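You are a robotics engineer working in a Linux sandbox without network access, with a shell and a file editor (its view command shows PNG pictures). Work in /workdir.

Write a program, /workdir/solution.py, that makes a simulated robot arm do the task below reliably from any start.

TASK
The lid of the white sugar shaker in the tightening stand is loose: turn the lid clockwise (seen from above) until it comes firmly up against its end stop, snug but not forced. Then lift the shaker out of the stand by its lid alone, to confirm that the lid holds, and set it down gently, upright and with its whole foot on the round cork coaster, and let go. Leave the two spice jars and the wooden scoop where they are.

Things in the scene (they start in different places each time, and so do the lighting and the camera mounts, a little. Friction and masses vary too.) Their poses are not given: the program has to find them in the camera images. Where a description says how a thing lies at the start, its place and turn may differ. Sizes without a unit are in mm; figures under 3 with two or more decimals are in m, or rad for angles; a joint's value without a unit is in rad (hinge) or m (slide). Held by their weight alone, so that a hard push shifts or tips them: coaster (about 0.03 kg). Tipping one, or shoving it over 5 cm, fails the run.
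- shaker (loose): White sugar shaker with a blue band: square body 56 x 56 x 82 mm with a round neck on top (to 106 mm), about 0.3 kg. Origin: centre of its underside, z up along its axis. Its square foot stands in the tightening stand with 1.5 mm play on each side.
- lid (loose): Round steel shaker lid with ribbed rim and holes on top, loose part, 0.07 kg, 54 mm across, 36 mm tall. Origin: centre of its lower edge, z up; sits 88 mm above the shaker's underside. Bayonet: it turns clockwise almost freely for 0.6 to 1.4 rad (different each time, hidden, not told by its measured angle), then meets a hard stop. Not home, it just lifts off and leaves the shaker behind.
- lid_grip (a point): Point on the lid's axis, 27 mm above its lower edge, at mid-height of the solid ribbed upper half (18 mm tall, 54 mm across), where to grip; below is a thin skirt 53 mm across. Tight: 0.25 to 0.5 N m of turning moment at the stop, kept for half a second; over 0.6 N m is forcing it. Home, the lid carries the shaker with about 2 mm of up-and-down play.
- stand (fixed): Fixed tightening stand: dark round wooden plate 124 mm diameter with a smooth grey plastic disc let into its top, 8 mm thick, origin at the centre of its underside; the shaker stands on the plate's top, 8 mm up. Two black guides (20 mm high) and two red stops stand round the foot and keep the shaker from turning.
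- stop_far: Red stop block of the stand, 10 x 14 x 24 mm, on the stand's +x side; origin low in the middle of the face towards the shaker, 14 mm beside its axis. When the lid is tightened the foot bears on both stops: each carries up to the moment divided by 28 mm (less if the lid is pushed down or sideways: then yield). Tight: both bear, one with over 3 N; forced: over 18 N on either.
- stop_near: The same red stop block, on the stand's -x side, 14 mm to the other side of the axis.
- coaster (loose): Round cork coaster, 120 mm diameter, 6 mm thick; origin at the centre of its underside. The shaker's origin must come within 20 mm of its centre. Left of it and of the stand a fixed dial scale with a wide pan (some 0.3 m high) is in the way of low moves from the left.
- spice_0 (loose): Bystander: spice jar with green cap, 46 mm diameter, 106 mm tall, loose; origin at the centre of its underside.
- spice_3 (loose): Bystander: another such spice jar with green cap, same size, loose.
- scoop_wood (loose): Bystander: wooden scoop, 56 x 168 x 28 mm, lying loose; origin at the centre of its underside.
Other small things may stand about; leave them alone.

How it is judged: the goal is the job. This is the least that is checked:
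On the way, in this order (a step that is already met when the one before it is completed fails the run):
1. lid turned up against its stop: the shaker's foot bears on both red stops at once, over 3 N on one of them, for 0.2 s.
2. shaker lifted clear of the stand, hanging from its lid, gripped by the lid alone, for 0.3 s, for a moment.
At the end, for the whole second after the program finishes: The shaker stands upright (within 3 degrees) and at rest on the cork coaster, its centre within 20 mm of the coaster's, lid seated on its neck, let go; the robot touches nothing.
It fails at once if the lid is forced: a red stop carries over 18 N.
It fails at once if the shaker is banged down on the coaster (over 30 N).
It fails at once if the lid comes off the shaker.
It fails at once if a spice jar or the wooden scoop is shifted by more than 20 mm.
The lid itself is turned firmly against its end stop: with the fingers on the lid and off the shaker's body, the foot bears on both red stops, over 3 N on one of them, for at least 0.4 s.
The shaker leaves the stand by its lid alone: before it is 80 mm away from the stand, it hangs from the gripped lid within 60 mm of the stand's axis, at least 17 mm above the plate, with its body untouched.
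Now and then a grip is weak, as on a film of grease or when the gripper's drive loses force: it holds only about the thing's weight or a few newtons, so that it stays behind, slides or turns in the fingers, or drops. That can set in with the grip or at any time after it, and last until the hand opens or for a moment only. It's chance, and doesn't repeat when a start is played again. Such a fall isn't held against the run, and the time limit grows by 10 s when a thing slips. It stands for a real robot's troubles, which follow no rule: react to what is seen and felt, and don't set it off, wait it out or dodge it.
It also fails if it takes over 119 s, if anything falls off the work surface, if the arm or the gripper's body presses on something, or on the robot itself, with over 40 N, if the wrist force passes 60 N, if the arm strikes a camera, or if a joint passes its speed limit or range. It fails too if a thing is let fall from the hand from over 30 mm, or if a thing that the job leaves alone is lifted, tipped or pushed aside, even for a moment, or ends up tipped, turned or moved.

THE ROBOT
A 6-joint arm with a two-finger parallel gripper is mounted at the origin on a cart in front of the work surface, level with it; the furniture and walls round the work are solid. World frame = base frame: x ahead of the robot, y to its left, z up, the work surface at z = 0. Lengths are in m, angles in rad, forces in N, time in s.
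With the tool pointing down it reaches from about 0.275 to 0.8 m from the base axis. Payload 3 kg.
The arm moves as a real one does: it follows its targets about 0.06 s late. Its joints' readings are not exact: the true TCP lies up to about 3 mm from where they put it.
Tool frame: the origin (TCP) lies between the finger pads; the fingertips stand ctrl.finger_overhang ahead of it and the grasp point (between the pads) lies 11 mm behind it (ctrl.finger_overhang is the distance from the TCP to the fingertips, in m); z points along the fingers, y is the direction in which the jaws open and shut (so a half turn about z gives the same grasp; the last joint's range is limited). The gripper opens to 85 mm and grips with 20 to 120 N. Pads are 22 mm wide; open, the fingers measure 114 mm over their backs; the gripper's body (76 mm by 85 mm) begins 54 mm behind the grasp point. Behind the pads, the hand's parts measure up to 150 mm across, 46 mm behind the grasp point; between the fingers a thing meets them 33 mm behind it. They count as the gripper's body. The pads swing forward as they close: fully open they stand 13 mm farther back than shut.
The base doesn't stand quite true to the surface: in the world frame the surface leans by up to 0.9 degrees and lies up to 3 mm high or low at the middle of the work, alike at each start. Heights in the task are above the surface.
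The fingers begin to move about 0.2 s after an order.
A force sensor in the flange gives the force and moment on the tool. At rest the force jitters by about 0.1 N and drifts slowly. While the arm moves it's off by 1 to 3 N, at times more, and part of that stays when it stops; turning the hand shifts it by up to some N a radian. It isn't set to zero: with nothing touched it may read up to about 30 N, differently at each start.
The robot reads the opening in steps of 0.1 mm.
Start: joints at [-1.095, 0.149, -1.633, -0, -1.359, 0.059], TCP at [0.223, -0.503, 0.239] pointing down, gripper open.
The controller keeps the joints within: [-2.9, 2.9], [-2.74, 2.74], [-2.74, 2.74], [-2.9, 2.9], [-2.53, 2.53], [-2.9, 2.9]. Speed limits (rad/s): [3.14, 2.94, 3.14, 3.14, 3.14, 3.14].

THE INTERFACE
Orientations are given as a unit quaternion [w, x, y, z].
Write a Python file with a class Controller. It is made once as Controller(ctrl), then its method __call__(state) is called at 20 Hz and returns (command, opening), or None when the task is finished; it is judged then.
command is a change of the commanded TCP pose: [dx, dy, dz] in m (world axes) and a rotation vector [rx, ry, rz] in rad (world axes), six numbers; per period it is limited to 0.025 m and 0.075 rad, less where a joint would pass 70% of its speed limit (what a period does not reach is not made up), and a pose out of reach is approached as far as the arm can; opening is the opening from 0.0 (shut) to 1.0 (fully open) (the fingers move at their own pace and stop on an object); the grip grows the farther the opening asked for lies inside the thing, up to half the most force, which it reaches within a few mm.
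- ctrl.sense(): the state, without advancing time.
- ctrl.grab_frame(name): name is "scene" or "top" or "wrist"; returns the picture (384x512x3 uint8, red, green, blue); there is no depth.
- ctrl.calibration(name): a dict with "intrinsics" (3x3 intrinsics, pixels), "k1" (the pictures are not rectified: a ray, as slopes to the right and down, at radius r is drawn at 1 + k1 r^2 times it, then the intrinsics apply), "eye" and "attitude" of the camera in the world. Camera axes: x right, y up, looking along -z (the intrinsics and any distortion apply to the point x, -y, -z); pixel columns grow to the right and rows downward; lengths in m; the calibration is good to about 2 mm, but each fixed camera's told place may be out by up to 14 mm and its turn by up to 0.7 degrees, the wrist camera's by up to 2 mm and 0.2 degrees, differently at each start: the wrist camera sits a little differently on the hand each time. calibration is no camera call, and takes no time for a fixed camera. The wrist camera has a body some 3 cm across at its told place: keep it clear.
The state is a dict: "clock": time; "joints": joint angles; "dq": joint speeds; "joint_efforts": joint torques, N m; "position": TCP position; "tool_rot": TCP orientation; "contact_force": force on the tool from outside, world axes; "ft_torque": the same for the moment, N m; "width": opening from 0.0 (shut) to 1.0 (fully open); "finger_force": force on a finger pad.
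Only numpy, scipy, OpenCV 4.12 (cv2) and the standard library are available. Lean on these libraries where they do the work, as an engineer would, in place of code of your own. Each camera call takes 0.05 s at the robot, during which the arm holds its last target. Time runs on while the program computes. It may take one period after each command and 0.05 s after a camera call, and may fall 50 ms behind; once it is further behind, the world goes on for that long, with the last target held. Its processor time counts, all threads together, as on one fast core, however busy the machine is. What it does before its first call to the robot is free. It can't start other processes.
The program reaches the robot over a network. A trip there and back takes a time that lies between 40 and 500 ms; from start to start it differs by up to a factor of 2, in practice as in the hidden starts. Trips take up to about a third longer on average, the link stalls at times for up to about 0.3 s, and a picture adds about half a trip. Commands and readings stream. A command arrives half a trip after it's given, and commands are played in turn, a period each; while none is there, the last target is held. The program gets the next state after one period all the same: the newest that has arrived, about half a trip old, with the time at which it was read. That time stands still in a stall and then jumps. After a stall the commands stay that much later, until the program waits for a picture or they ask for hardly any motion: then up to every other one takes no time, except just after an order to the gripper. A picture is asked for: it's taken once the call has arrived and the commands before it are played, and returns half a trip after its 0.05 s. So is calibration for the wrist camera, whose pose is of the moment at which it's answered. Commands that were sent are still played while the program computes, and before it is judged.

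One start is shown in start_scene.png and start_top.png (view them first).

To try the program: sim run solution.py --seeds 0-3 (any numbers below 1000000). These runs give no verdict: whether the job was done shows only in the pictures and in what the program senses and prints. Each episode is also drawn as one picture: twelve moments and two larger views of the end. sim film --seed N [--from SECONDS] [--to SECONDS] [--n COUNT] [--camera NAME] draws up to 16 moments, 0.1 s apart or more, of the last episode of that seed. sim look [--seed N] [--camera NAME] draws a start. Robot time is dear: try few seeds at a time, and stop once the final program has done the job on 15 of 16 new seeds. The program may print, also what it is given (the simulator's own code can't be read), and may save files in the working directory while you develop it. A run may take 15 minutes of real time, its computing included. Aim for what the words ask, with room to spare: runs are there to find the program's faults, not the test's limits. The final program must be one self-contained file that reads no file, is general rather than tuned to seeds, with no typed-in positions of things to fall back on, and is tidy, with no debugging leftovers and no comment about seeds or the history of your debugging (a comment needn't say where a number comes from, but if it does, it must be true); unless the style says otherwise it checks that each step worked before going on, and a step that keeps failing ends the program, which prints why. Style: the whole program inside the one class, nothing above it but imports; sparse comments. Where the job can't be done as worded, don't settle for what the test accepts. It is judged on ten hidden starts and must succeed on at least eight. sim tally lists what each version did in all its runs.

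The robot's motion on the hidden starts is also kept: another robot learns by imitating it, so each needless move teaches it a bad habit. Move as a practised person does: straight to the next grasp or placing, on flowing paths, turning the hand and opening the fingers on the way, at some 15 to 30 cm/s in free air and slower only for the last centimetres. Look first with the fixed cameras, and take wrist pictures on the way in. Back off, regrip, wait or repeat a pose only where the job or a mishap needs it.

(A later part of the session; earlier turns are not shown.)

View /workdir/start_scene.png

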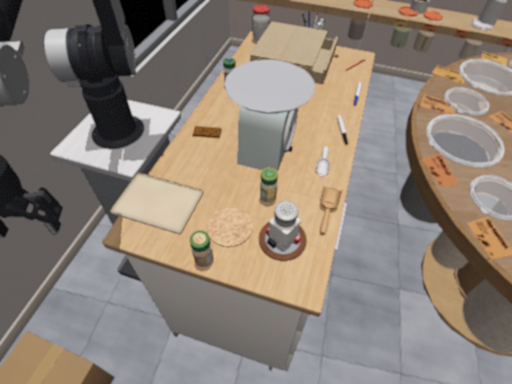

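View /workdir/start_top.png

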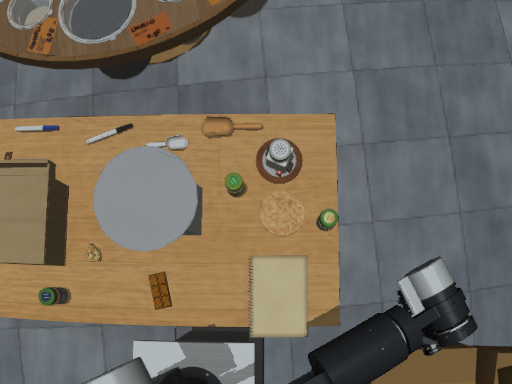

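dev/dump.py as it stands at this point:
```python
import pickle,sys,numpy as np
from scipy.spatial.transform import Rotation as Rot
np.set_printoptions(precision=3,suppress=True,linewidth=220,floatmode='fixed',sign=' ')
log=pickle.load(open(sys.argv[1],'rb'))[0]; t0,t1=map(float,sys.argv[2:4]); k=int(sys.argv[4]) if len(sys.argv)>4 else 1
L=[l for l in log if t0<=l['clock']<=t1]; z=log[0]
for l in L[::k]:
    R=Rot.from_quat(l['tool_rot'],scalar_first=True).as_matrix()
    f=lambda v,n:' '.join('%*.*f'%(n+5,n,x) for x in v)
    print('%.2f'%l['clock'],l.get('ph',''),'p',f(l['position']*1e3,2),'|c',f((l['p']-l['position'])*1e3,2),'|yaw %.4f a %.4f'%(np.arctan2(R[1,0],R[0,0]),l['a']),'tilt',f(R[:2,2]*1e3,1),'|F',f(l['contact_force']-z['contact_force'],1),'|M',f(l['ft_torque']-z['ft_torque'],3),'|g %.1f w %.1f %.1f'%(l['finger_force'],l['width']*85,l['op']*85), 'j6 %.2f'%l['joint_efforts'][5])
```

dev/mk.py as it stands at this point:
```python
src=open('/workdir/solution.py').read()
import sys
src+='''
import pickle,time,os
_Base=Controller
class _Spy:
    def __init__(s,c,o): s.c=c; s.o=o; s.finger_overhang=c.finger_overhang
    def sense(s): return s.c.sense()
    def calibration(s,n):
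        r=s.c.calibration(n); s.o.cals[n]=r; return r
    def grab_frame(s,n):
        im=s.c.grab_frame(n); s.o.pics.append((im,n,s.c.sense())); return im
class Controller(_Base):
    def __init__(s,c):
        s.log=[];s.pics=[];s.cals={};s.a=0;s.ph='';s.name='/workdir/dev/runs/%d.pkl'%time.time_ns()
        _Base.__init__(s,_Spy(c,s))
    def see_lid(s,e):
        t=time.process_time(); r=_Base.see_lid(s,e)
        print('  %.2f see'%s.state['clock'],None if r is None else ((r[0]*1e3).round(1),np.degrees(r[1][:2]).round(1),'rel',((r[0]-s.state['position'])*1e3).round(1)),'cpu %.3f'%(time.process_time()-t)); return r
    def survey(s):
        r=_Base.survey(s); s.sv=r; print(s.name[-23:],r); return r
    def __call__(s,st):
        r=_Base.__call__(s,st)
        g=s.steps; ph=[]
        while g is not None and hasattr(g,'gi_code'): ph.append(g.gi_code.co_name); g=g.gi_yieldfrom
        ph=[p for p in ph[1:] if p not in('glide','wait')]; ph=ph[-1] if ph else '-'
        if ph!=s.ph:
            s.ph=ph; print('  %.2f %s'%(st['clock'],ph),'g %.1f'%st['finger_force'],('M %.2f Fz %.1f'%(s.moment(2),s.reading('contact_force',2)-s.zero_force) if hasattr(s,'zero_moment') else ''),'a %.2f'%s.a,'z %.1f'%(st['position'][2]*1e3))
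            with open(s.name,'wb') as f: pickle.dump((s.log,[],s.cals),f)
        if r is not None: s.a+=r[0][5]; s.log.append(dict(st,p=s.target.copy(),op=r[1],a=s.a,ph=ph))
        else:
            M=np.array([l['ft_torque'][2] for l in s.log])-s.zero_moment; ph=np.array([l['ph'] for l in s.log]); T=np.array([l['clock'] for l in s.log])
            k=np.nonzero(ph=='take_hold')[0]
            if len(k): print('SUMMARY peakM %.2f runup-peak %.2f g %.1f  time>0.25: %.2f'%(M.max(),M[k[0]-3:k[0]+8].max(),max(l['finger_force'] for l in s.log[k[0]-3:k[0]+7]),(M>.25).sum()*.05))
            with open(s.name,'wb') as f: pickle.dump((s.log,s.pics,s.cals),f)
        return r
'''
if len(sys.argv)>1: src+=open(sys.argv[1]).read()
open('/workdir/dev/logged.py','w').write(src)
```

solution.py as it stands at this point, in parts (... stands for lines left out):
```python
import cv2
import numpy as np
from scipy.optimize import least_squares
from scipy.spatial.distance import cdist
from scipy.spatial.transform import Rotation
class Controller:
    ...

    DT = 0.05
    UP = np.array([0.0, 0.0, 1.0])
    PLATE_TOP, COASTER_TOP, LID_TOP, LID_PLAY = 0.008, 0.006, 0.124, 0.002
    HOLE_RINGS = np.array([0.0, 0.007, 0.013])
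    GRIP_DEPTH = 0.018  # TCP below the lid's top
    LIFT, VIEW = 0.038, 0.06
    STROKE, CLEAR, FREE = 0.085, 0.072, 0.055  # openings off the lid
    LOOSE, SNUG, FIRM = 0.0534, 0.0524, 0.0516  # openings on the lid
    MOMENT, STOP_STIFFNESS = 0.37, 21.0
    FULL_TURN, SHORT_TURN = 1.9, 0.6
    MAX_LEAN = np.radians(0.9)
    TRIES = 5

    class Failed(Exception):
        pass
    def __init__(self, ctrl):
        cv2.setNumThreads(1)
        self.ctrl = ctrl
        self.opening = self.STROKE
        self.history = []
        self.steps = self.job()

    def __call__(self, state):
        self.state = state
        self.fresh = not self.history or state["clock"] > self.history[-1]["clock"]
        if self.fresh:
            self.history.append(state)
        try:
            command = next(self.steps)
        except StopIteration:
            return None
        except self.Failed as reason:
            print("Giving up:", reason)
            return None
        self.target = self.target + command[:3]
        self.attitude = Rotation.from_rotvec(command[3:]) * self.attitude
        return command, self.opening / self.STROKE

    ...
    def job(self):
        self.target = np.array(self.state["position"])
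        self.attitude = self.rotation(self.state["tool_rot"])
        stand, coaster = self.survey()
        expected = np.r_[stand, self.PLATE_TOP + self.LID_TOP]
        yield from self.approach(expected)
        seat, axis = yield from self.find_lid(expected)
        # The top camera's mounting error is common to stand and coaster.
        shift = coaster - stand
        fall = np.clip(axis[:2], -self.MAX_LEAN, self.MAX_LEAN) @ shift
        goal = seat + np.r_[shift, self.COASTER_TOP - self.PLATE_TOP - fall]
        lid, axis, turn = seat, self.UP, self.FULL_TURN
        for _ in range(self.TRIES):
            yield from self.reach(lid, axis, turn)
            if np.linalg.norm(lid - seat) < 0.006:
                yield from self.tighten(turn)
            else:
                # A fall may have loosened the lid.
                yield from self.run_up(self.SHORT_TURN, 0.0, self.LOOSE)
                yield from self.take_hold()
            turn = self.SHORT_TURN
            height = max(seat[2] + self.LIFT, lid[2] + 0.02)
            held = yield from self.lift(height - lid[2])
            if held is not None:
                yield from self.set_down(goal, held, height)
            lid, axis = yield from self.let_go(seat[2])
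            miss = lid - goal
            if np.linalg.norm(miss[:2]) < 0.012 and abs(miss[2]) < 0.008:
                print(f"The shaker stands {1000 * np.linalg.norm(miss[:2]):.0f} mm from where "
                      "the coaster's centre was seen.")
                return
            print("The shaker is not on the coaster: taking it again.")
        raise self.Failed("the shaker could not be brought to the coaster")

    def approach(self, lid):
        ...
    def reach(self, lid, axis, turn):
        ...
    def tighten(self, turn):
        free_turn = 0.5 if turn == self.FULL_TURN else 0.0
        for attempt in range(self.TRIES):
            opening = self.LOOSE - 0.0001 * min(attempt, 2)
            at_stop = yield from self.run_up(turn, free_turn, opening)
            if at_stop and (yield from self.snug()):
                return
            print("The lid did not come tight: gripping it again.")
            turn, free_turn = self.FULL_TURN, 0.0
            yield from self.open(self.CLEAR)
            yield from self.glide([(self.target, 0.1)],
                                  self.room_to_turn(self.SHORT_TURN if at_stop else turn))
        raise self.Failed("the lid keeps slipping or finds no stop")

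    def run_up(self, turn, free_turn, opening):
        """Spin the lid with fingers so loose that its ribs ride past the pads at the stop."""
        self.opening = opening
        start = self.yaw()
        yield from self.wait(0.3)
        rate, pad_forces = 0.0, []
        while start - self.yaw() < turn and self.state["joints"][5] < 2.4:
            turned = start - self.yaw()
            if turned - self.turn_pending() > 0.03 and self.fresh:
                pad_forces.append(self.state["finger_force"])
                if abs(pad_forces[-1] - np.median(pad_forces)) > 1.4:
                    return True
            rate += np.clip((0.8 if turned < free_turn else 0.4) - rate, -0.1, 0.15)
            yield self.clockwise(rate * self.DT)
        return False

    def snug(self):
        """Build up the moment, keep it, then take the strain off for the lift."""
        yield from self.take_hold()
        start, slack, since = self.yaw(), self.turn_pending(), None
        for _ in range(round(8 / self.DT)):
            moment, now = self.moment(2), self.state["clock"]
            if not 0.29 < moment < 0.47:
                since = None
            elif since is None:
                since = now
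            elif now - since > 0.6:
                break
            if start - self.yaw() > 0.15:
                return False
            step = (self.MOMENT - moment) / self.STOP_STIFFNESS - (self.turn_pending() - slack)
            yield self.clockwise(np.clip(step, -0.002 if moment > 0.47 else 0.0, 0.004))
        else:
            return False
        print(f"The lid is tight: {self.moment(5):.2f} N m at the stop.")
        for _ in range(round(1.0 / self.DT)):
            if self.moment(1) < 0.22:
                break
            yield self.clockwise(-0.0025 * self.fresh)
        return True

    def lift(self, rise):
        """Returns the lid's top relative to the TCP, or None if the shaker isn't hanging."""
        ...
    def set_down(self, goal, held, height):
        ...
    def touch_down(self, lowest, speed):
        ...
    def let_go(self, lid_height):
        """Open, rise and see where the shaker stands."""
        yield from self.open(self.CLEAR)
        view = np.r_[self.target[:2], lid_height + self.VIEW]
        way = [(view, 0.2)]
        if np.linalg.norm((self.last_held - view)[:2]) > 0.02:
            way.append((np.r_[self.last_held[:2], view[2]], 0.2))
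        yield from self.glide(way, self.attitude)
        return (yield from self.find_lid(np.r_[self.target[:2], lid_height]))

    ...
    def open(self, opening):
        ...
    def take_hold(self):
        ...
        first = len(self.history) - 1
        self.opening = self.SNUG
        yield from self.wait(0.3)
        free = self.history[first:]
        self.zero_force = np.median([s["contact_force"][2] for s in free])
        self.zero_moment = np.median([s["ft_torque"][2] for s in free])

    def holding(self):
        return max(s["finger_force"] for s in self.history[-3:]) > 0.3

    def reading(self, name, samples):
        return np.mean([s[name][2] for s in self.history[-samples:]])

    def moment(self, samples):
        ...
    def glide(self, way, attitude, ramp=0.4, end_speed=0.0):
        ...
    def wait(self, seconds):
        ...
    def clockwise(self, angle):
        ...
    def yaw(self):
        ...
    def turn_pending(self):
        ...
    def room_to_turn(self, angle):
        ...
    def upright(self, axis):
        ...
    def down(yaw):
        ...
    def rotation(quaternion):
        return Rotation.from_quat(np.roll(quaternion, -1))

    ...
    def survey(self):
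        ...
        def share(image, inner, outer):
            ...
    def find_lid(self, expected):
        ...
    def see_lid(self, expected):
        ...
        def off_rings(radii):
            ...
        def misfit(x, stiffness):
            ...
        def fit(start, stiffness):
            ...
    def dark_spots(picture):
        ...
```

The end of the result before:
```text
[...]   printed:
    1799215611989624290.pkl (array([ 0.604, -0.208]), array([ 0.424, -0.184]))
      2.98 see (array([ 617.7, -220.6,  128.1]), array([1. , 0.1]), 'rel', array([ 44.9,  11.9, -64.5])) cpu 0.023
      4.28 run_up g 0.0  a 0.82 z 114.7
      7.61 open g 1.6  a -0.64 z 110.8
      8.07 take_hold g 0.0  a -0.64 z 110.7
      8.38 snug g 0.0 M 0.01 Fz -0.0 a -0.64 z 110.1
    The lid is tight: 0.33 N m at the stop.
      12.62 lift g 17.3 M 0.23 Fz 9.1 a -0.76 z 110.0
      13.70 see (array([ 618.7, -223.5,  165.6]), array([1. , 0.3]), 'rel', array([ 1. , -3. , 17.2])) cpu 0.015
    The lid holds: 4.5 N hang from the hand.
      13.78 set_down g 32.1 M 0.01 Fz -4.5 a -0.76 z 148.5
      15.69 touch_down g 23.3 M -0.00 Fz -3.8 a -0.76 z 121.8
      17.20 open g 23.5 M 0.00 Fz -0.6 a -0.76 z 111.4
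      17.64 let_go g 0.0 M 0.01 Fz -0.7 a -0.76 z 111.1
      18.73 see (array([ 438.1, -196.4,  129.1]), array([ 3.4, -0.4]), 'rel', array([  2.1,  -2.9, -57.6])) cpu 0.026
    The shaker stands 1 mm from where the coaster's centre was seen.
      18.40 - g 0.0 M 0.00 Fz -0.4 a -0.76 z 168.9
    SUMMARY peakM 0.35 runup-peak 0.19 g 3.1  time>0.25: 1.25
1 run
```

```bash
cd /workdir; python3 dev/plot.py dev/runs/1799215559223087568.pkl 4 19; mv dev/plot.png dev/a.png; python3 dev/plot.py dev/runs/1799215611989624290.pkl 4 15; mv dev/plot.png dev/b.png; python3 dev/dump.py dev/runs/1799215559223087568.pkl 6.6 12 3 | cut -c1-230
```

View /workdir/dev/a.png

View /workdir/dev/b.png

```text
6.63 run_up p  475.46 -212.01  114.05 |c   -0.34   -0.32   -0.38 |yaw -1.4638 a -0.4459 tilt    0.8   -0.2 |F    0.5    0.2   -0.5 |M    0.012    0.008    0.031 |g 0.1 w 53.4 53.4 j6 0.92
6.78 run_up p  475.46 -212.01  114.06 |c   -0.33   -0.32   -0.38 |yaw -1.5238 a -0.5059 tilt    0.8   -0.2 |F   -0.1   -0.5    0.4 |M    0.004   -0.002    0.025 |g 0.1 w 53.4 53.4 j6 0.92
6.92 run_up p  475.46 -212.00  114.05 |c   -0.34   -0.32   -0.38 |yaw -1.5805 a -0.5659 tilt    0.8   -0.2 |F    0.3   -0.0   -0.1 |M   -0.041    0.097    0.021 |g 0.3 w 53.4 53.4 j6 0.92
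7.08 run_up p  475.45 -212.02  114.05 |c   -0.33   -0.31   -0.38 |yaw -1.6438 a -0.6259 tilt    0.8   -0.2 |F    0.4   -1.1   -0.2 |M    0.002    0.080    0.018 |g 0.4 w 53.4 53.4 j6 0.94
7.24 open p  475.42 -212.04  114.07 |c   -0.30   -0.28   -0.40 |yaw -1.7070 a -0.6659 tilt    0.7   -0.3 |F   -1.4   -0.7    1.8 |M   -0.154    0.467    0.105 |g 1.9 w 53.4 55.0 j6 1.02
7.38 open p  475.43 -212.03  114.06 |c   -0.31   -0.30   -0.39 |yaw -1.7599 a -0.6659 tilt    0.7   -0.3 |F   -1.1   -2.6    1.6 |M   -0.167    0.370    0.182 |g 3.4 w 53.4 55.0 j6 1.12
7.53 open p  475.43 -212.02  114.06 |c   -0.31   -0.30   -0.38 |yaw -1.8156 a -0.6659 tilt    0.8   -0.3 |F   -1.0   -1.9    1.1 |M   -0.113    0.310    0.235 |g 4.4 w 53.4 55.0 j6 0.96
7.69 open p  475.48 -212.01  114.06 |c   -0.35   -0.32   -0.38 |yaw -1.8202 a -0.6659 tilt    0.8   -0.2 |F    0.7   -0.7    0.9 |M    0.037   -0.004    0.003 |g 0.0 w 54.4 55.0 j6 0.76
7.83 take_hold p  475.46 -212.01  114.06 |c   -0.34   -0.31   -0.39 |yaw -1.8206 a -0.6659 tilt    0.8   -0.2 |F    0.7   -0.4    0.8 |M    0.044    0.023   -0.014 |g 0.0 w 54.9 52.4 j6 0.75
7.98 take_hold p  475.47 -212.01  114.07 |c   -0.34   -0.32   -0.39 |yaw -1.8205 a -0.6659 tilt    0.8   -0.2 |F    0.4   -0.4    0.5 |M    0.044   -0.000   -0.001 |g 0.0 w 54.9 52.4 j6 0.76
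8.14 snug p  475.46 -212.02  114.06 |c   -0.34   -0.31   -0.38 |yaw -1.8206 a -0.6779 tilt    0.8   -0.2 |F    0.7   -0.5    0.8 |M    0.027    0.002    0.005 |g 0.0 w 54.9 52.4 j6 0.74
8.28 snug p  475.40 -212.35  114.16 |c   -0.28    0.02   -0.49 |yaw -1.8200 a -0.6833 tilt    0.5   -1.3 |F    1.1    0.7    3.6 |M    0.238    0.027   -0.008 |g 10.1 w 52.6 52.4 j6 0.75
8.44 snug p  475.36 -212.41  114.14 |c   -0.23    0.08   -0.47 |yaw -1.8266 a -0.6890 tilt    0.4   -1.4 |F    0.2   -0.8    3.0 |M    0.022    0.115    0.018 |g 10.2 w 52.6 52.4 j6 0.81
8.56 snug p  475.38 -212.40  114.16 |c   -0.26    0.08   -0.49 |yaw -1.8351 a -0.6973 tilt    0.4   -1.5 |F    0.5   -0.8    3.3 |M   -0.027    0.139    0.012 |g 10.2 w 52.6 52.4 j6 0.78
8.74 snug p  475.37 -212.41  114.16 |c   -0.25    0.08   -0.48 |yaw -1.8388 a -0.7012 tilt    0.4   -1.5 |F    0.1   -1.2    3.0 |M   -0.023    0.129    0.011 |g 10.2 w 52.6 52.4 j6 0.82
8.89 snug p  475.37 -212.41  114.16 |c   -0.25    0.08   -0.49 |yaw -1.8478 a -0.7105 tilt    0.4   -1.5 |F    0.5   -1.1    2.8 |M   -0.038    0.130    0.020 |g 10.2 w 52.6 52.4 j6 0.79
9.03 snug p  475.37 -212.42  114.06 |c   -0.25    0.09   -0.39 |yaw -1.8538 a -0.7154 tilt    0.2   -1.4 |F    0.0   -0.4   10.1 |M   -0.027    0.190    0.041 |g 10.9 w 52.6 52.4 j6 0.80
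9.19 snug p  475.38 -212.43  114.03 |c   -0.25    0.10   -0.35 |yaw -1.8628 a -0.7238 tilt    0.2   -1.4 |F    0.7   -0.4   13.6 |M   -0.085    0.195    0.043 |g 11.2 w 52.6 52.4 j6 0.81
9.33 snug p  475.38 -212.42  114.01 |c   -0.25    0.09   -0.34 |yaw -1.8680 a -0.7292 tilt    0.2   -1.4 |F    0.7   -1.0   13.7 |M   -0.094    0.204    0.036 |g 11.2 w 52.6 52.4 j6 0.79
9.48 snug p  475.39 -212.44  114.03 |c   -0.26    0.11   -0.35 |yaw -1.8748 a -0.7368 tilt    0.2   -1.4 |F    0.9   -1.3   14.2 |M   -0.085    0.176    0.024 |g 11.2 w 52.6 52.4 j6 0.82
9.62 snug p  475.39 -212.42  114.02 |c   -0.26    0.10   -0.34 |yaw -1.8808 a -0.7420 tilt    0.2   -1.4 |F    0.6   -1.4   14.0 |M   -0.104    0.164    0.028 |g 11.2 w 52.6 52.4 j6 0.82
9.78 snug p  475.37 -212.43  114.02 |c   -0.25    0.10   -0.35 |yaw -1.8877 a -0.7483 tilt    0.2   -1.4 |F    0.2   -1.2   13.6 |M   -0.117    0.169    0.049 |g 11.2 w 52.6 52.4 j6 0.85
9.94 snug p  475.37 -212.42  114.02 |c   -0.25    0.10   -0.34 |yaw -1.8945 a -0.7553 tilt    0.2   -1.4 |F    0.3   -0.9   13.2 |M   -0.119    0.165    0.047 |g 11.2 w 52.6 52.4 j6 0.82
10.07 snug p  475.38 -212.42  114.02 |c   -0.26    0.10   -0.35 |yaw -1.8992 a -0.7600 tilt    0.2   -1.4 |F    0.6   -0.5   13.0 |M   -0.124    0.168    0.040 |g 11.2 w 52.6 52.4 j6 0.83
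10.24 snug p  475.39 -212.42  114.02 |c   -0.26    0.09   -0.34 |yaw -1.9075 a -0.7679 tilt    0.2   -1.4 |F    0.4   -1.4   13.8 |M   -0.111    0.168    0.051 |g 11.2 w 52.6 52.4 j6 0.81
10.39 snug p  475.38 -212.44  114.03 |c   -0.25    0.11   -0.36 |yaw -1.9125 a -0.7742 tilt    0.2   -1.4 |F    0.6   -1.0   13.3 |M   -0.119    0.188    0.029 |g 11.2 w 52.6 52.4 j6 0.83
10.51 snug p  475.39 -212.43  114.03 |c   -0.26    0.11   -0.36 |yaw -1.9183 a -0.7801 tilt    0.2   -1.4 |F    0.7   -1.8   12.9 |M   -0.102    0.172    0.019 |g 11.2 w 52.6 52.4 j6 0.82
10.68 snug p  475.40 -212.42  114.02 |c   -0.28    0.09   -0.35 |yaw -1.9258 a -0.7865 tilt    0.2   -1.4 |F    1.3   -1.2   13.8 |M   -0.049    0.057    0.049 |g 11.2 w 52.6 52.4 j6 0.85
10.83 snug p  475.40 -212.41  114.02 |c   -0.28    0.08   -0.35 |yaw -1.9321 a -0.7916 tilt    0.2   -1.4 |F    1.6   -0.6   13.8 |M    0.077   -0.085    0.079 |g 11.2 w 52.6 52.4 j6 0.86
10.98 snug p  475.42 -212.41  114.03 |c   -0.30    0.09   -0.36 |yaw -1.9386 a -0.7973 tilt    0.3   -1.4 |F    2.0   -0.0   13.6 |M    0.112   -0.161    0.092 |g 11.2 w 52.6 52.4 j6 0.87
11.12 snug p  475.43 -212.40  114.03 |c   -0.30    0.08   -0.36 |yaw -1.9432 a -0.8008 tilt    0.3   -1.4 |F    2.4   -0.0   13.6 |M    0.155   -0.243    0.106 |g 11.2 w 52.6 52.4 j6 0.89
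11.29 snug p  475.43 -212.41  114.03 |c   -0.30    0.08   -0.35 |yaw -1.9492 a -0.8064 tilt    0.3   -1.4 |F    3.1    0.5   13.4 |M    0.194   -0.340    0.124 |g 11.2 w 52.6 52.4 j6 0.92
11.43 snug p  475.45 -212.39  114.02 |c   -0.32    0.06   -0.35 |yaw -1.9525 a -0.8091 tilt    0.3   -1.4 |F    3.1    1.1   13.5 |M    0.241   -0.378    0.129 |g 11.2 w 52.6 52.4 j6 0.91
11.59 snug p  475.47 -212.38  114.04 |c   -0.34    0.05   -0.37 |yaw -1.9583 a -0.8150 tilt    0.4   -1.4 |F    3.9    1.5   13.7 |M    0.310   -0.464    0.133 |g 11.2 w 52.6 52.4 j6 0.92
11.74 open p  475.46 -212.38  114.03 |c   -0.33    0.06   -0.36 |yaw -1.9616 a -0.8161 tilt    0.4   -1.4 |F    4.0    1.4   13.9 |M    0.318   -0.505    0.146 |g 11.3 w 52.6 72.0 j6 0.94
11.88 open p  475.46 -212.39  114.04 |c   -0.34    0.06   -0.37 |yaw -1.9662 a -0.8161 tilt    0.4   -1.4 |F    4.0    1.4   14.4 |M    0.374   -0.595    0.152 |g 11.3 w 52.6 72.0 j6 0.95
```

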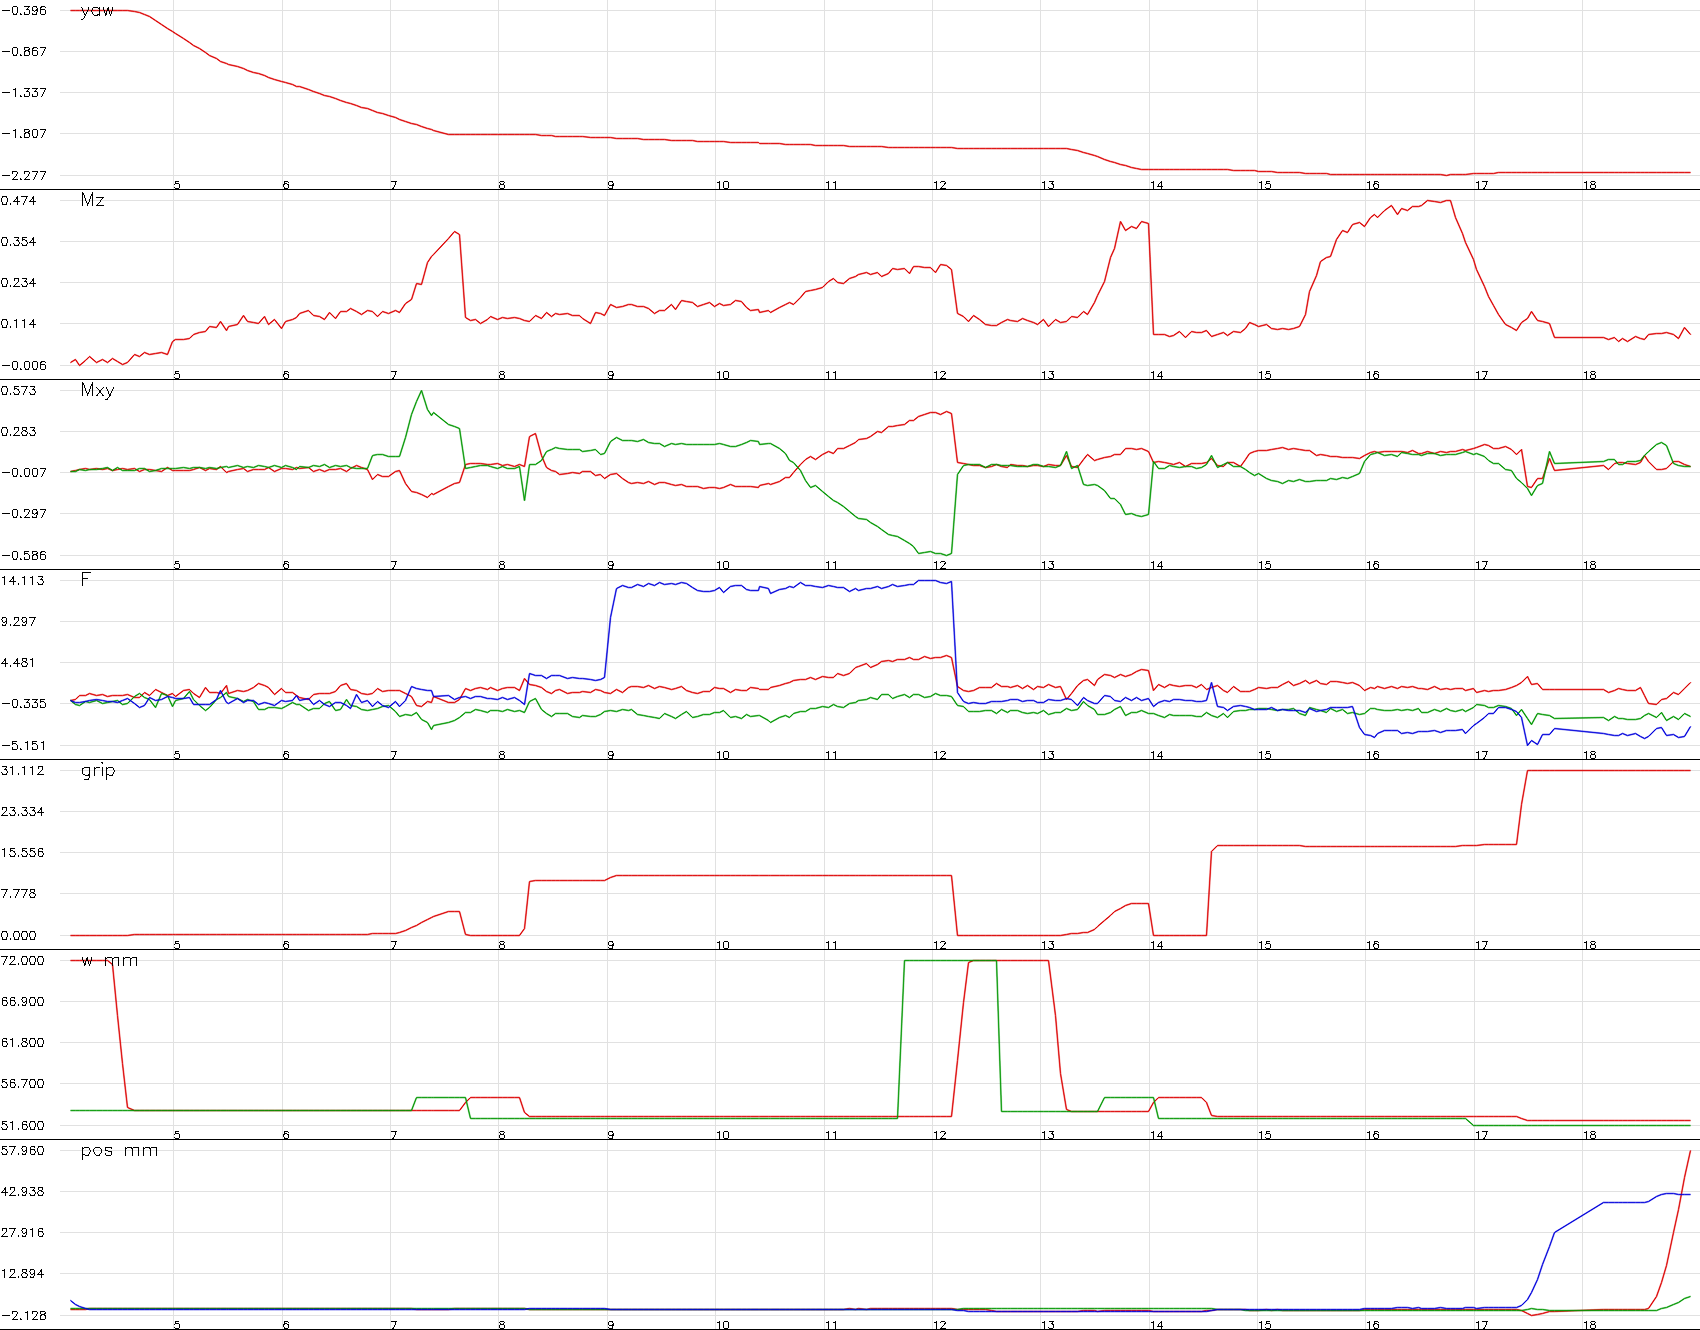

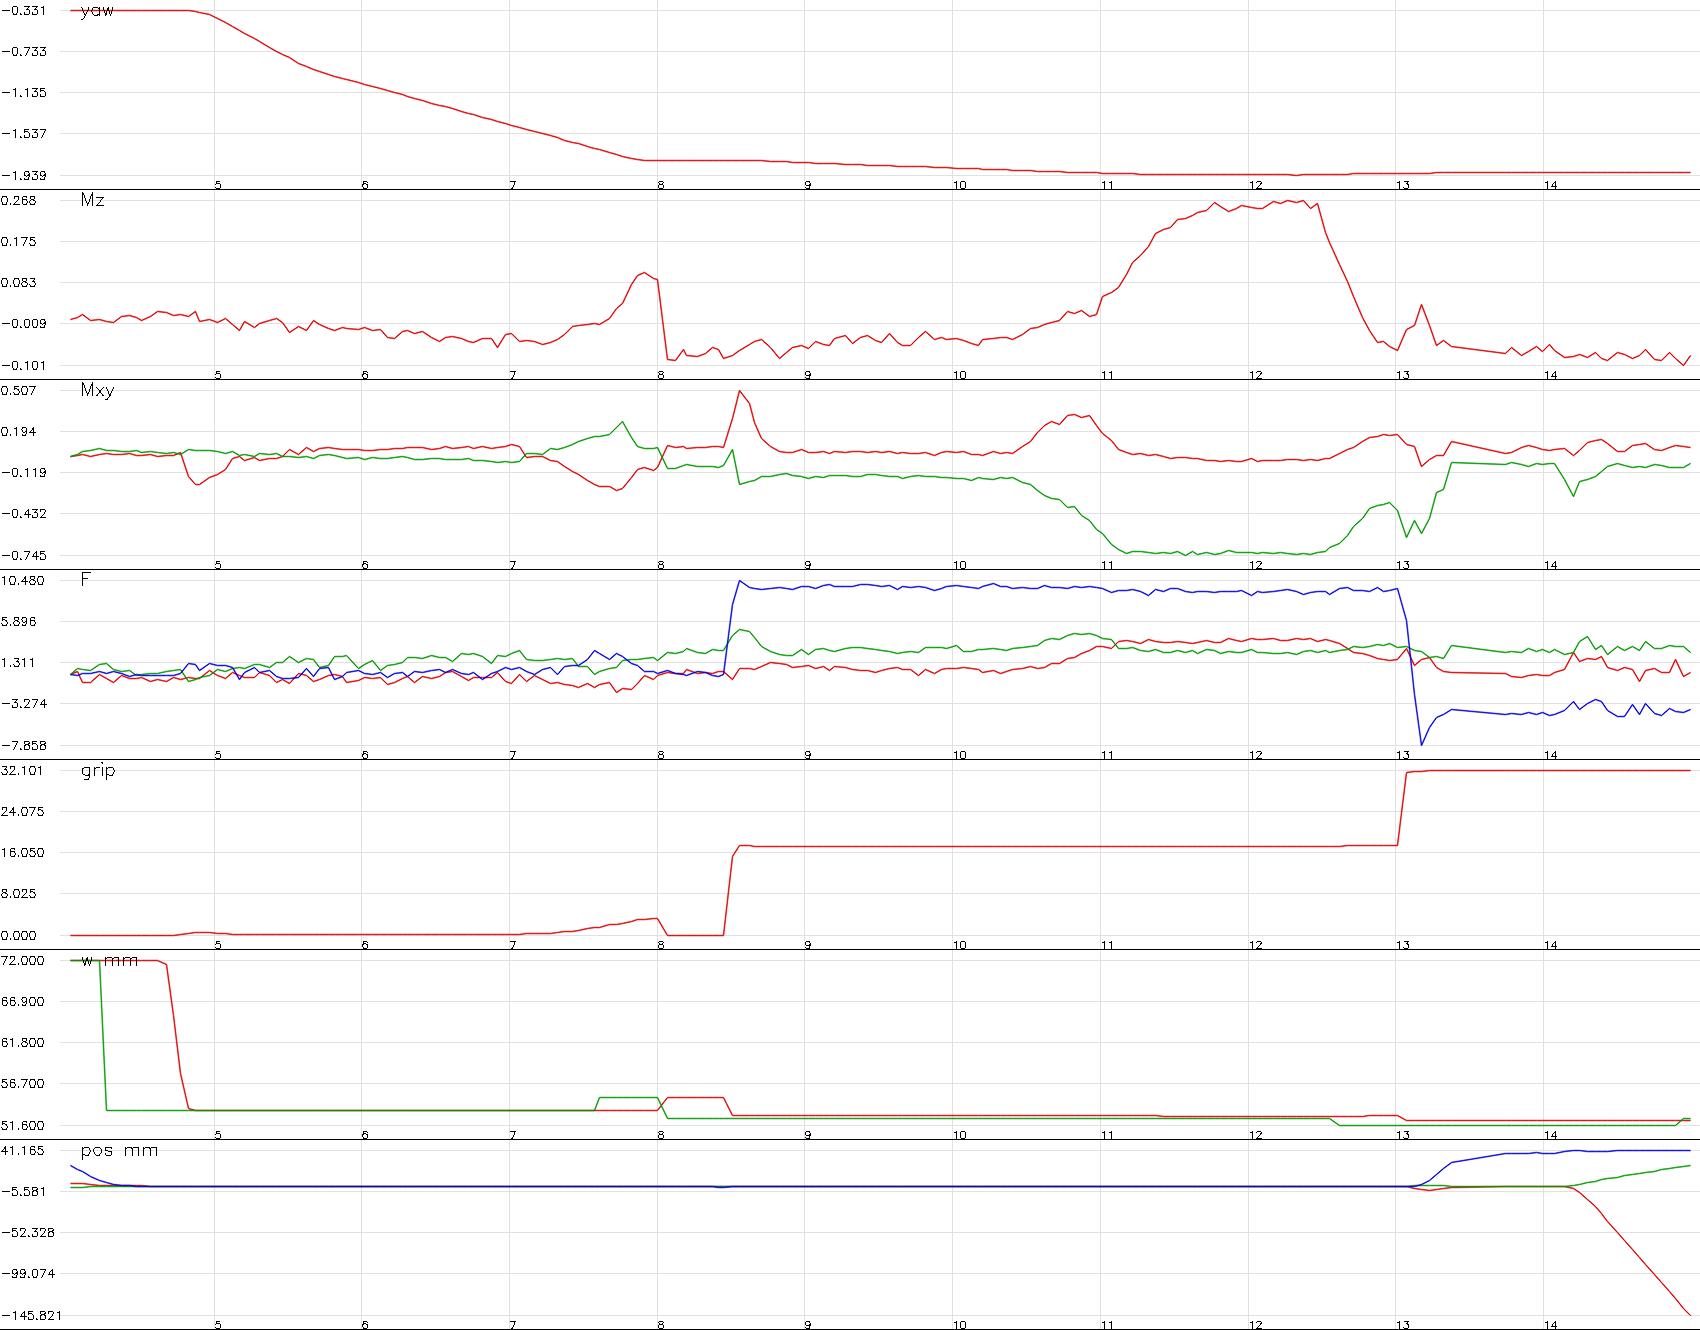

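```bash
cd /workdir; cat > dev/drift2.py <<'E'
import pickle,glob,numpy as np
from scipy.spatial.transform import Rotation as Rot
for f in sorted(glob.glob('dev/runs/*.pkl'))[3:]:
    log=pickle.load(open(f,'rb'))[0]; g=lambda k:np.array([l[k] for l in log])
    R=Rot.from_quat(g('tool_rot'),scalar_first=True).as_matrix(); yaw=np.arctan2(R[:,1,0],R[:,0,0]); M=g('ft_torque')[:,2]; ph=g('ph'); E=g('joint_efforts')[:,5]; G=g('finger_force'); dq=g('dq')[:,5]; F=g('contact_force')[:,2]
    k=np.nonzero(ph=='run_up')[0]; e=k[-1]; i=np.arange(len(log))
    fin=np.isin(ph,['set_down','touch_down']); y1=yaw[fin].mean(); truth=np.median(M[fin])
    out=[]
    B=lambda y:np.c_[np.ones_like(y),np.cos(y),np.sin(y)]
    for back in (.1,.2,.3):
        s=(i<=e)&(((yaw>yaw[e]+back)&(G<6))|(i<k[0])); c=np.linalg.lstsq(B(yaw[s]),M[s],rcond=None)[0]; out.append((B(np.array([y1]))@c)[0]-truth)
    s2=s|fin; c2=np.linalg.lstsq(B(yaw[s2]),M[s2],rcond=None)[0]
    st=np.nonzero((abs(dq-.4)<.04)&(i>k[0])&(i<e+12))[0]; fr=np.median(E[st[st<e-5]]) if (st<e-5).any() else np.nan
    ef=np.median((M-E)[st[-4:]])+fr-truth
    print(f[-10:],'yaw %.2f trig %.2f'%(y1,yaw[e]),'sin err',np.round(out,3),'rms %.4f amp %.2f'%(np.std(B(yaw[s2])@c2-M[s2]),np.hypot(*c2[1:])),'effort err %.3f fr %.3f'%(ef,fr),'Fz open %.1f end %.1f'%(np.median(F[k[0]:k[0]+6])-F[0],np.median(F[ph=='let_go'][2:8])-F[0]))
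E
python3 dev/drift2.py
```

```text
050506.pkl yaw -1.83 trig -1.69 sin err [0.016 0.016 0.003] rms 0.0070 amp 0.04 effort err 0.012 fr 0.927 Fz open -0.3 end -0.6
327906.pkl yaw -1.77 trig -1.66 sin err [0.006 0.005 0.01 ] rms 0.0089 amp 0.06 effort err -0.009 fr 0.925 Fz open -0.2 end 0.3
430129.pkl yaw -1.50 trig -1.33 sin err [0.023 0.02  0.02 ] rms 0.0074 amp 0.06 effort err -0.008 fr 0.925 Fz open -0.3 end 0.5
814165.pkl yaw -1.46 trig -1.31 sin err [0.01  0.004 0.002] rms 0.0076 amp 0.04 effort err -0.018 fr 0.923 Fz open -0.2 end 0.2
289662.pkl yaw -1.53 trig -1.39 sin err [0.009 0.008 0.013] rms 0.0089 amp 0.22 effort err -0.003 fr 0.925 Fz open 0.4 end 0.2
469473.pkl yaw -1.82 trig -1.57 sin err [ 0.027 -0.02  -0.041] rms 0.0111 amp 0.45 effort err 0.039 fr 0.924 Fz open 0.1 end 0.0
764294.pkl yaw -1.82 trig -1.71 sin err [0.021 0.008 0.015] rms 0.0110 amp 0.25 effort err -0.010 fr 0.923 Fz open 0.3 end 0.3
853433.pkl yaw -1.76 trig -1.54 sin err [ 0.028  0.03  -0.002] rms 0.0117 amp 0.19 effort err 0.001 fr 0.926 Fz open 0.5 end 0.3
920993.pkl yaw -1.87 trig -1.78 sin err [ 0.026  0.001 -0.012] rms 0.0117 amp 0.06 effort err 0.001 fr 0.927 Fz open 0.0 end 0.4
838392.pkl yaw -1.76 trig -1.63 sin err [0.025 0.011 0.019] rms 0.0077 amp 0.08 effort err -0.020 fr 0.918 Fz open 0.2 end 0.7
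256415.pkl yaw -1.46 trig -1.33 sin err [0.01  0.007 0.009] rms 0.0138 amp 0.16 effort err 0.013 fr 0.928 Fz open -0.1 end -0.1
536976.pkl yaw -1.52 trig -1.35 sin err [0.013 0.008 0.004] rms 0.0083 amp 0.01 effort err 0.020 fr 0.935 Fz open 0.0 end -0.0
087568.pkl yaw -2.25 trig -2.07 sin err [0.044 0.127 0.19 ] rms 0.0277 amp 0.26 effort err -0.003 fr 0.925 Fz open 0.3 end 0.3
241364.pkl yaw -1.71 trig -1.45 sin err [-0.031 -0.037 -0.03 ] rms 0.0119 amp 0.44 effort err 0.028 fr 0.922 Fz open 0.0 end 0.1
624290.pkl yaw -1.92 trig -1.68 sin err [-0.002 -0.009 -0.032] rms 0.0107 amp 0.06 effort err 0.002 fr 0.923 Fz open -0.1 end -0.1
```

```bash
cd /workdir; python3 - <<'E'
s=open('solution.py').read()
def rep(a,b):
    global s
    assert s.count(a)==1,a
    s=s.replace(a,b)
rep("    STROKE, CLEAR, FREE = 0.085, 0.072, 0.055  # openings off the lid\n","    STROKE, CLEAR = 0.085, 0.072  # openings off the lid\n")
rep("0.37, 21.0","0.36, 18.0")
rep("        self.history = []\n","        self.history, self.unloaded = [], []\n")
rep("""            self.history.append(state)
""","""            self.history.append(state)
            if self.is_open():
                self.unloaded.append(state)
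""")
rep("""                yield from self.take_hold()
            turn""","""            turn""")
a=s.index("    def run_up"); b=s.index("        else:\n            return False\n        print")
s=s[:a]+'''    def run_up(self, turn, free_turn, opening):
        """Spin the lid with fingers so loose that its ribs ride past the pads at the stop."""
        self.opening = opening
        start = self.yaw()
        yield from self.wait(0.3)
        self.zero_force = np.median([s["contact_force"][2] for s in self.unloaded[-6:]])
        rate, run = 0.0, []
        while start - self.yaw() < turn and self.state["joints"][5] < 2.4:
            turned = start - self.yaw()
            if turned - self.turn_pending() > 0.03 and self.fresh:
                run.append(self.state)
                if abs(run[-1]["finger_force"] - np.median([s["finger_force"] for s in run])) > 1.4:
                    self.unloaded += [s for s in run if s["joints"][5] < run[-1]["joints"][5] - 0.2]
                    return True
            rate += np.clip((0.8 if turned < free_turn else 0.4) - rate, -0.1, 0.15)
            yield self.clockwise(rate * self.DT)
        return False

    def snug(self):
        """Build up the moment, keep it, then take the strain off for the lift."""
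        self.opening = self.SNUG
        self.zero_sense()
        yield from self.wait(0.55)
        start, since = self.yaw(), None
        for _ in range(round(8 / self.DT)):
            moment, now = self.moment(2), self.state["clock"]
            if not 0.3 < moment < 0.46:
                since = None
            elif since is None:
                since = now
            elif now - since > 0.6:
                break
            sideways = np.linalg.norm(self.state["contact_force"][:2] - self.zero_side)
            if start - self.yaw() > 0.2 or sideways > 9.0:
                return False
            step = (self.MOMENT - moment) / self.STOP_STIFFNESS - self.turn_pending()
            yield self.clockwise(np.clip(step, -0.002 if moment > 0.46 else 0.0, 0.004))
'''+s[b:]
s=s.replace("self.open(self.CLEAR)","self.open()")
a=s.index("    def open("); b=s.index("    def holding")
s=s[:a]+'''    def open(self):
        self.opening = self.CLEAR
        for _ in range(round(2 / self.DT)):
            if self.is_open():
                return
            yield np.zeros(6)
        raise self.Failed("the hand does not open")

    def is_open(self):
        return self.state["width"] * self.STROKE > self.LOOSE + 0.006

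    def zero_sense(self):
        """The sensor's zero follows the hand's heading as a sine: fit it to unloaded readings."""
        tools = self.rotation([s["tool_rot"] for s in self.unloaded])
        terms = np.c_[tools.apply([1, 0, 0])[:, :2], np.ones(len(tools))]
        readings = [[*s["contact_force"][:2], s["ft_torque"][2]] for s in self.unloaded]
        fit = np.linalg.lstsq(terms, readings, rcond=None)[0]
        zero = np.r_[self.attitude.apply([1, 0, 0])[:2], 1] @ fit
        self.zero_side, self.zero_moment = zero[:2], zero[2]

'''+s[b:]
rep("np.roll(quaternion, -1)","np.roll(quaternion, -1, axis=-1)")
open('solution.py','w').write(s)
s=open('dev/mk.py').read()
a=s.index("            M=np.array"); b=s.index("            with",a)
s=s[:a]+'''            ph=np.array([l['ph'] for l in s.log]); M=np.array([l['ft_torque'][2] for l in s.log]); F=np.array([l['contact_force'] for l in s.log]); k=np.nonzero(ph=='snug')[0]; fin=np.isin(ph,['set_down','touch_down'])
            if len(k) and fin.any():
                z=np.median(M[fin]); z2=np.median(F[fin],0); m=M-z; j=k[m[k]>.25]
                print('SUMMARY zero err %.3f true peak %.2f  time>0.25: %.2f side(true) %.1f side(est) %.1f land %.1f'%(s.zero_moment-z,m[k].max(),len(j)*.05,np.linalg.norm(F[k,:2]-z2[:2],axis=1).max(),np.linalg.norm(F[k,:2]-s.zero_side,axis=1).max(),F[np.nonzero(fin)[0][0]:,2].max()-z2[2]))
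'''+s[b:]
open('dev/mk.py','w').write(s)
E
python3 dev/mk.py; for s in 21 23 28-29; do sim run dev/logged.py --seeds $s | grep -v -E "approach|reach|drawn"; done
```

```text
seed 21: ran (17.13 s, 0.06 s of it while the program computed)
  peaks (forces smoothed over 0.04 s; joint_speed as a share of its limit): {'wrist_N': 8.82, 'joint_speed': 0.25}
  printed:
    1799215725884424694.pkl (array([ 0.486, -0.204]), array([ 0.644, -0.188]))
      2.78 see (array([ 475.1, -212.3,  131.7]), array([1.3, 0.3]), 'rel', array([ 15.9,  21.5, -61. ])) cpu 0.017
      3.97 run_up g 0.0  a 0.76 z 121.0
      7.24 snug g 1.9 M 0.06 Fz 1.6 a -0.67 z 114.1
    The lid is tight: 0.37 N m at the stop.
      9.33 lift g 17.8 M 0.21 Fz 6.5 a -0.64 z 114.1
      10.48 see (array([ 476.2, -209.8,  168.5]), array([1.4, 0.7]), 'rel', array([ 1.1,  2.6, 16.4])) cpu 0.014
    The lid holds: 4.4 N hang from the hand.
      10.59 set_down g 32.2 M -0.03 Fz -4.4 a -0.64 z 152.1
      12.43 touch_down g 23.8 M -0.01 Fz -3.9 a -0.64 z 121.6
      14.04 open g 23.9 M -0.03 Fz -0.7 a -0.64 z 110.2
      14.53 let_go g 0.0 M -0.02 Fz 0.1 a -0.64 z 109.6
      15.72 see (array([ 632.8, -196.9,  126.5]), array([0.9, 0.1]), 'rel', array([  0.7,   2.3, -65.3])) cpu 0.015
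    The shaker stands 1 mm from where the coaster's centre was seen.
      15.33 - g 0.0 M -0.01 Fz -1.1 a -0.64 z 167.0
    SUMMARY zero err 0.013 true peak 0.40  time>0.25: 1.60 side(true) 3.2 side(est) 2.5 land 4.0
1 run
seed 23: ran (17.96 s, 0.06 s of it while the program computed)
  peaks (forces smoothed over 0.04 s; joint_speed as a share of its limit): {'wrist_N': 9.66, 'joint_speed': 0.25}
  printed:
    1799215746074417055.pkl (array([ 0.486, -0.2  ]), array([ 0.646, -0.208]))
      3.04 see (array([ 484.4, -187.8,  132.3]), array([1. , 0.1]), 'rel', array([ 25. ,  42.2, -60.4])) cpu 0.011
      4.36 run_up g 0.0  a 0.76 z 125.4
      7.32 snug g 2.5 M 0.19 Fz 0.0 a -0.54 z 114.7
    The lid is tight: 0.39 N m at the stop.
      9.71 lift g 16.0 M 0.24 Fz 6.3 a -0.52 z 114.7
      10.97 see (array([ 484.8, -187.1,  169.8]), array([ 0.8, -0.2]), 'rel', array([ 0.3,  0.5, 17.2])) cpu 0.012
    The lid holds: 4.7 N hang from the hand.
      11.07 set_down g 30.3 M 0.01 Fz -4.7 a -0.52 z 152.7
      12.78 touch_down g 21.2 M 0.03 Fz -3.8 a -0.52 z 129.8
      14.61 open g 21.5 M 0.06 Fz -0.4 a -0.52 z 111.0
      15.22 let_go g 0.0 M 0.05 Fz -0.1 a -0.52 z 109.8
      16.52 see (array([ 644.7, -195.6,  127.4]), array([ 0.7, -0.7]), 'rel', array([  0.7,   1.4, -64.8])) cpu 0.015
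    The shaker stands 0 mm from where the coaster's centre was seen.
      16.02 - g 0.0 M 0.04 Fz 0.3 a -0.52 z 152.6
    SUMMARY zero err -0.032 true peak 0.37  time>0.25: 1.35 side(true) 2.9 side(est) 2.3 land 11.1
1 run
seed 28: ran (18.98 s, 0.07 s of it while the program computed)
  peaks (forces smoothed over 0.04 s; joint_speed as a share of its limit): {'wrist_N': 9.12, 'joint_speed': 0.25}
  printed:
    1799215768306749317.pkl (array([ 0.514, -0.13 ]), array([ 0.64 , -0.218]))
      3.37 see (array([ 517.9, -143.3,  129.1]), array([0.8, 0.4]), 'rel', array([ 28.9,  18.1, -63.6])) cpu 0.016
      4.62 run_up g 0.0  a 0.91 z 125.7
      8.07 snug g 1.2 M 0.01 Fz 0.7 a -0.60 z 111.5
    The lid is tight: 0.35 N m at the stop.
      10.83 lift g 13.3 M 0.23 Fz 6.7 a -0.60 z 111.6
      12.11 see (array([ 519.3, -143.2,  165.6]), array([1.1, 1.1]), 'rel', array([ 1.4,  0.3, 16.2])) cpu 0.014
    The lid holds: 4.9 N hang from the hand.
      12.19 set_down g 28.2 M -0.07 Fz -4.9 a -0.60 z 149.5
      14.00 touch_down g 17.3 M -0.05 Fz -4.0 a -0.60 z 123.6
      15.59 open g 17.6 M -0.05 Fz 0.5 a -0.60 z 110.0
      16.19 let_go g 0.0 M -0.06 Fz 0.2 a -0.60 z 108.8
      17.54 see (array([ 643.9, -232.9,  125.1]), array([-0.2, -0.2]), 'rel', array([  1.3,  -1. , -64.3])) cpu 0.015
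    The shaker stands 2 mm from where the coaster's centre was seen.
      17.00 - g 0.0 M -0.05 Fz 1.1 a -0.60 z 149.4
    SUMMARY zero err 0.056 true peak 0.42  time>0.25: 1.30 side(true) 3.6 side(est) 2.9 land 4.7
seed 29: ran (23.85 s, 0.06 s of it while the program computed)
  peaks (forces smoothed over 0.04 s; joint_speed as a share of its limit): {'wrist_N': 8.48, 'joint_speed': 0.25}
  printed:
    1799215768295682779.pkl (array([ 0.472, -0.172]), array([ 0.612, -0.19 ]))
      2.85 see (array([ 476.8, -169.8,  131.8]), array([ 1.1, -0.1]), 'rel', array([ 29.2,  33.9, -60.9])) cpu 0.017
      4.10 run_up g 0.0  a 0.80 z 119.7
      6.44 snug g 2.1 M 0.10 Fz -0.8 a -0.26 z 114.2
    The lid is tight: 0.34 N m at the stop.
      8.54 lift g 17.3 M 0.23 Fz 4.8 a -0.24 z 114.3
      9.84 see (array([ 475.6, -168.8,  131.4]), array([0.9, 0.1]), 'rel', array([ -1.4,   1.7, -21.6])) cpu 0.013
    The shaker does not hang well from its lid: putting it back.
      9.95 touch_down g 0.0 M 0.00 Fz -0.7 a -0.24 z 153.0
      9.99 open g 0.0 M 0.01 Fz -0.7 a -0.24 z 153.0
      10.50 let_go g 0.0 M 0.01 Fz -0.5 a -0.24 z 153.0
      11.48 see (array([ 475.5, -168.7,  131.6]), array([1.4, 0.1]), 'rel', array([ -1.9,   2. , -61.9])) cpu 0.016
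    The shaker is not on the coaster: taking it again.
      12.63 run_up g 0.0 M -0.01 Fz -0.8 a -0.24 z 119.4
      14.03 snug g 1.8 M 0.07 Fz 0.6 a -0.66 z 114.0
    The lid is tight: 0.34 N m at the stop.
      16.23 lift g 16.6 M 0.22 Fz 5.7 a -0.65 z 114.1
      17.38 see (array([ 475.5, -169.3,  169.6]), array([ 0.5, -0.1]), 'rel', array([-0. , -0.8, 17.4])) cpu 0.016
    The lid holds: 3.8 N hang from the hand.
      17.48 set_down g 31.0 M -0.01 Fz -3.8 a -0.65 z 152.2
      19.28 touch_down g 22.1 M -0.00 Fz -3.7 a -0.65 z 120.9
      20.68 open g 22.3 M 0.00 Fz -0.5 a -0.65 z 110.6
      21.18 let_go g 0.0 M -0.02 Fz -0.2 a -0.65 z 110.2
      22.43 see (array([ 617.9, -187.3,  127.2]), array([ 1.5, -0.1]), 'rel', array([  0.8,  -0.5, -65. ])) cpu 0.019
    The shaker stands 1 mm from where the coaster's centre was seen.
      21.98 - g 0.0 M -0.01 Fz -0.2 a -0.65 z 157.2
    SUMMARY zero err 0.012 true peak 0.39  time>0.25: 2.95 side(true) 4.0 side(est) 3.4 land 12.5
2 run
```

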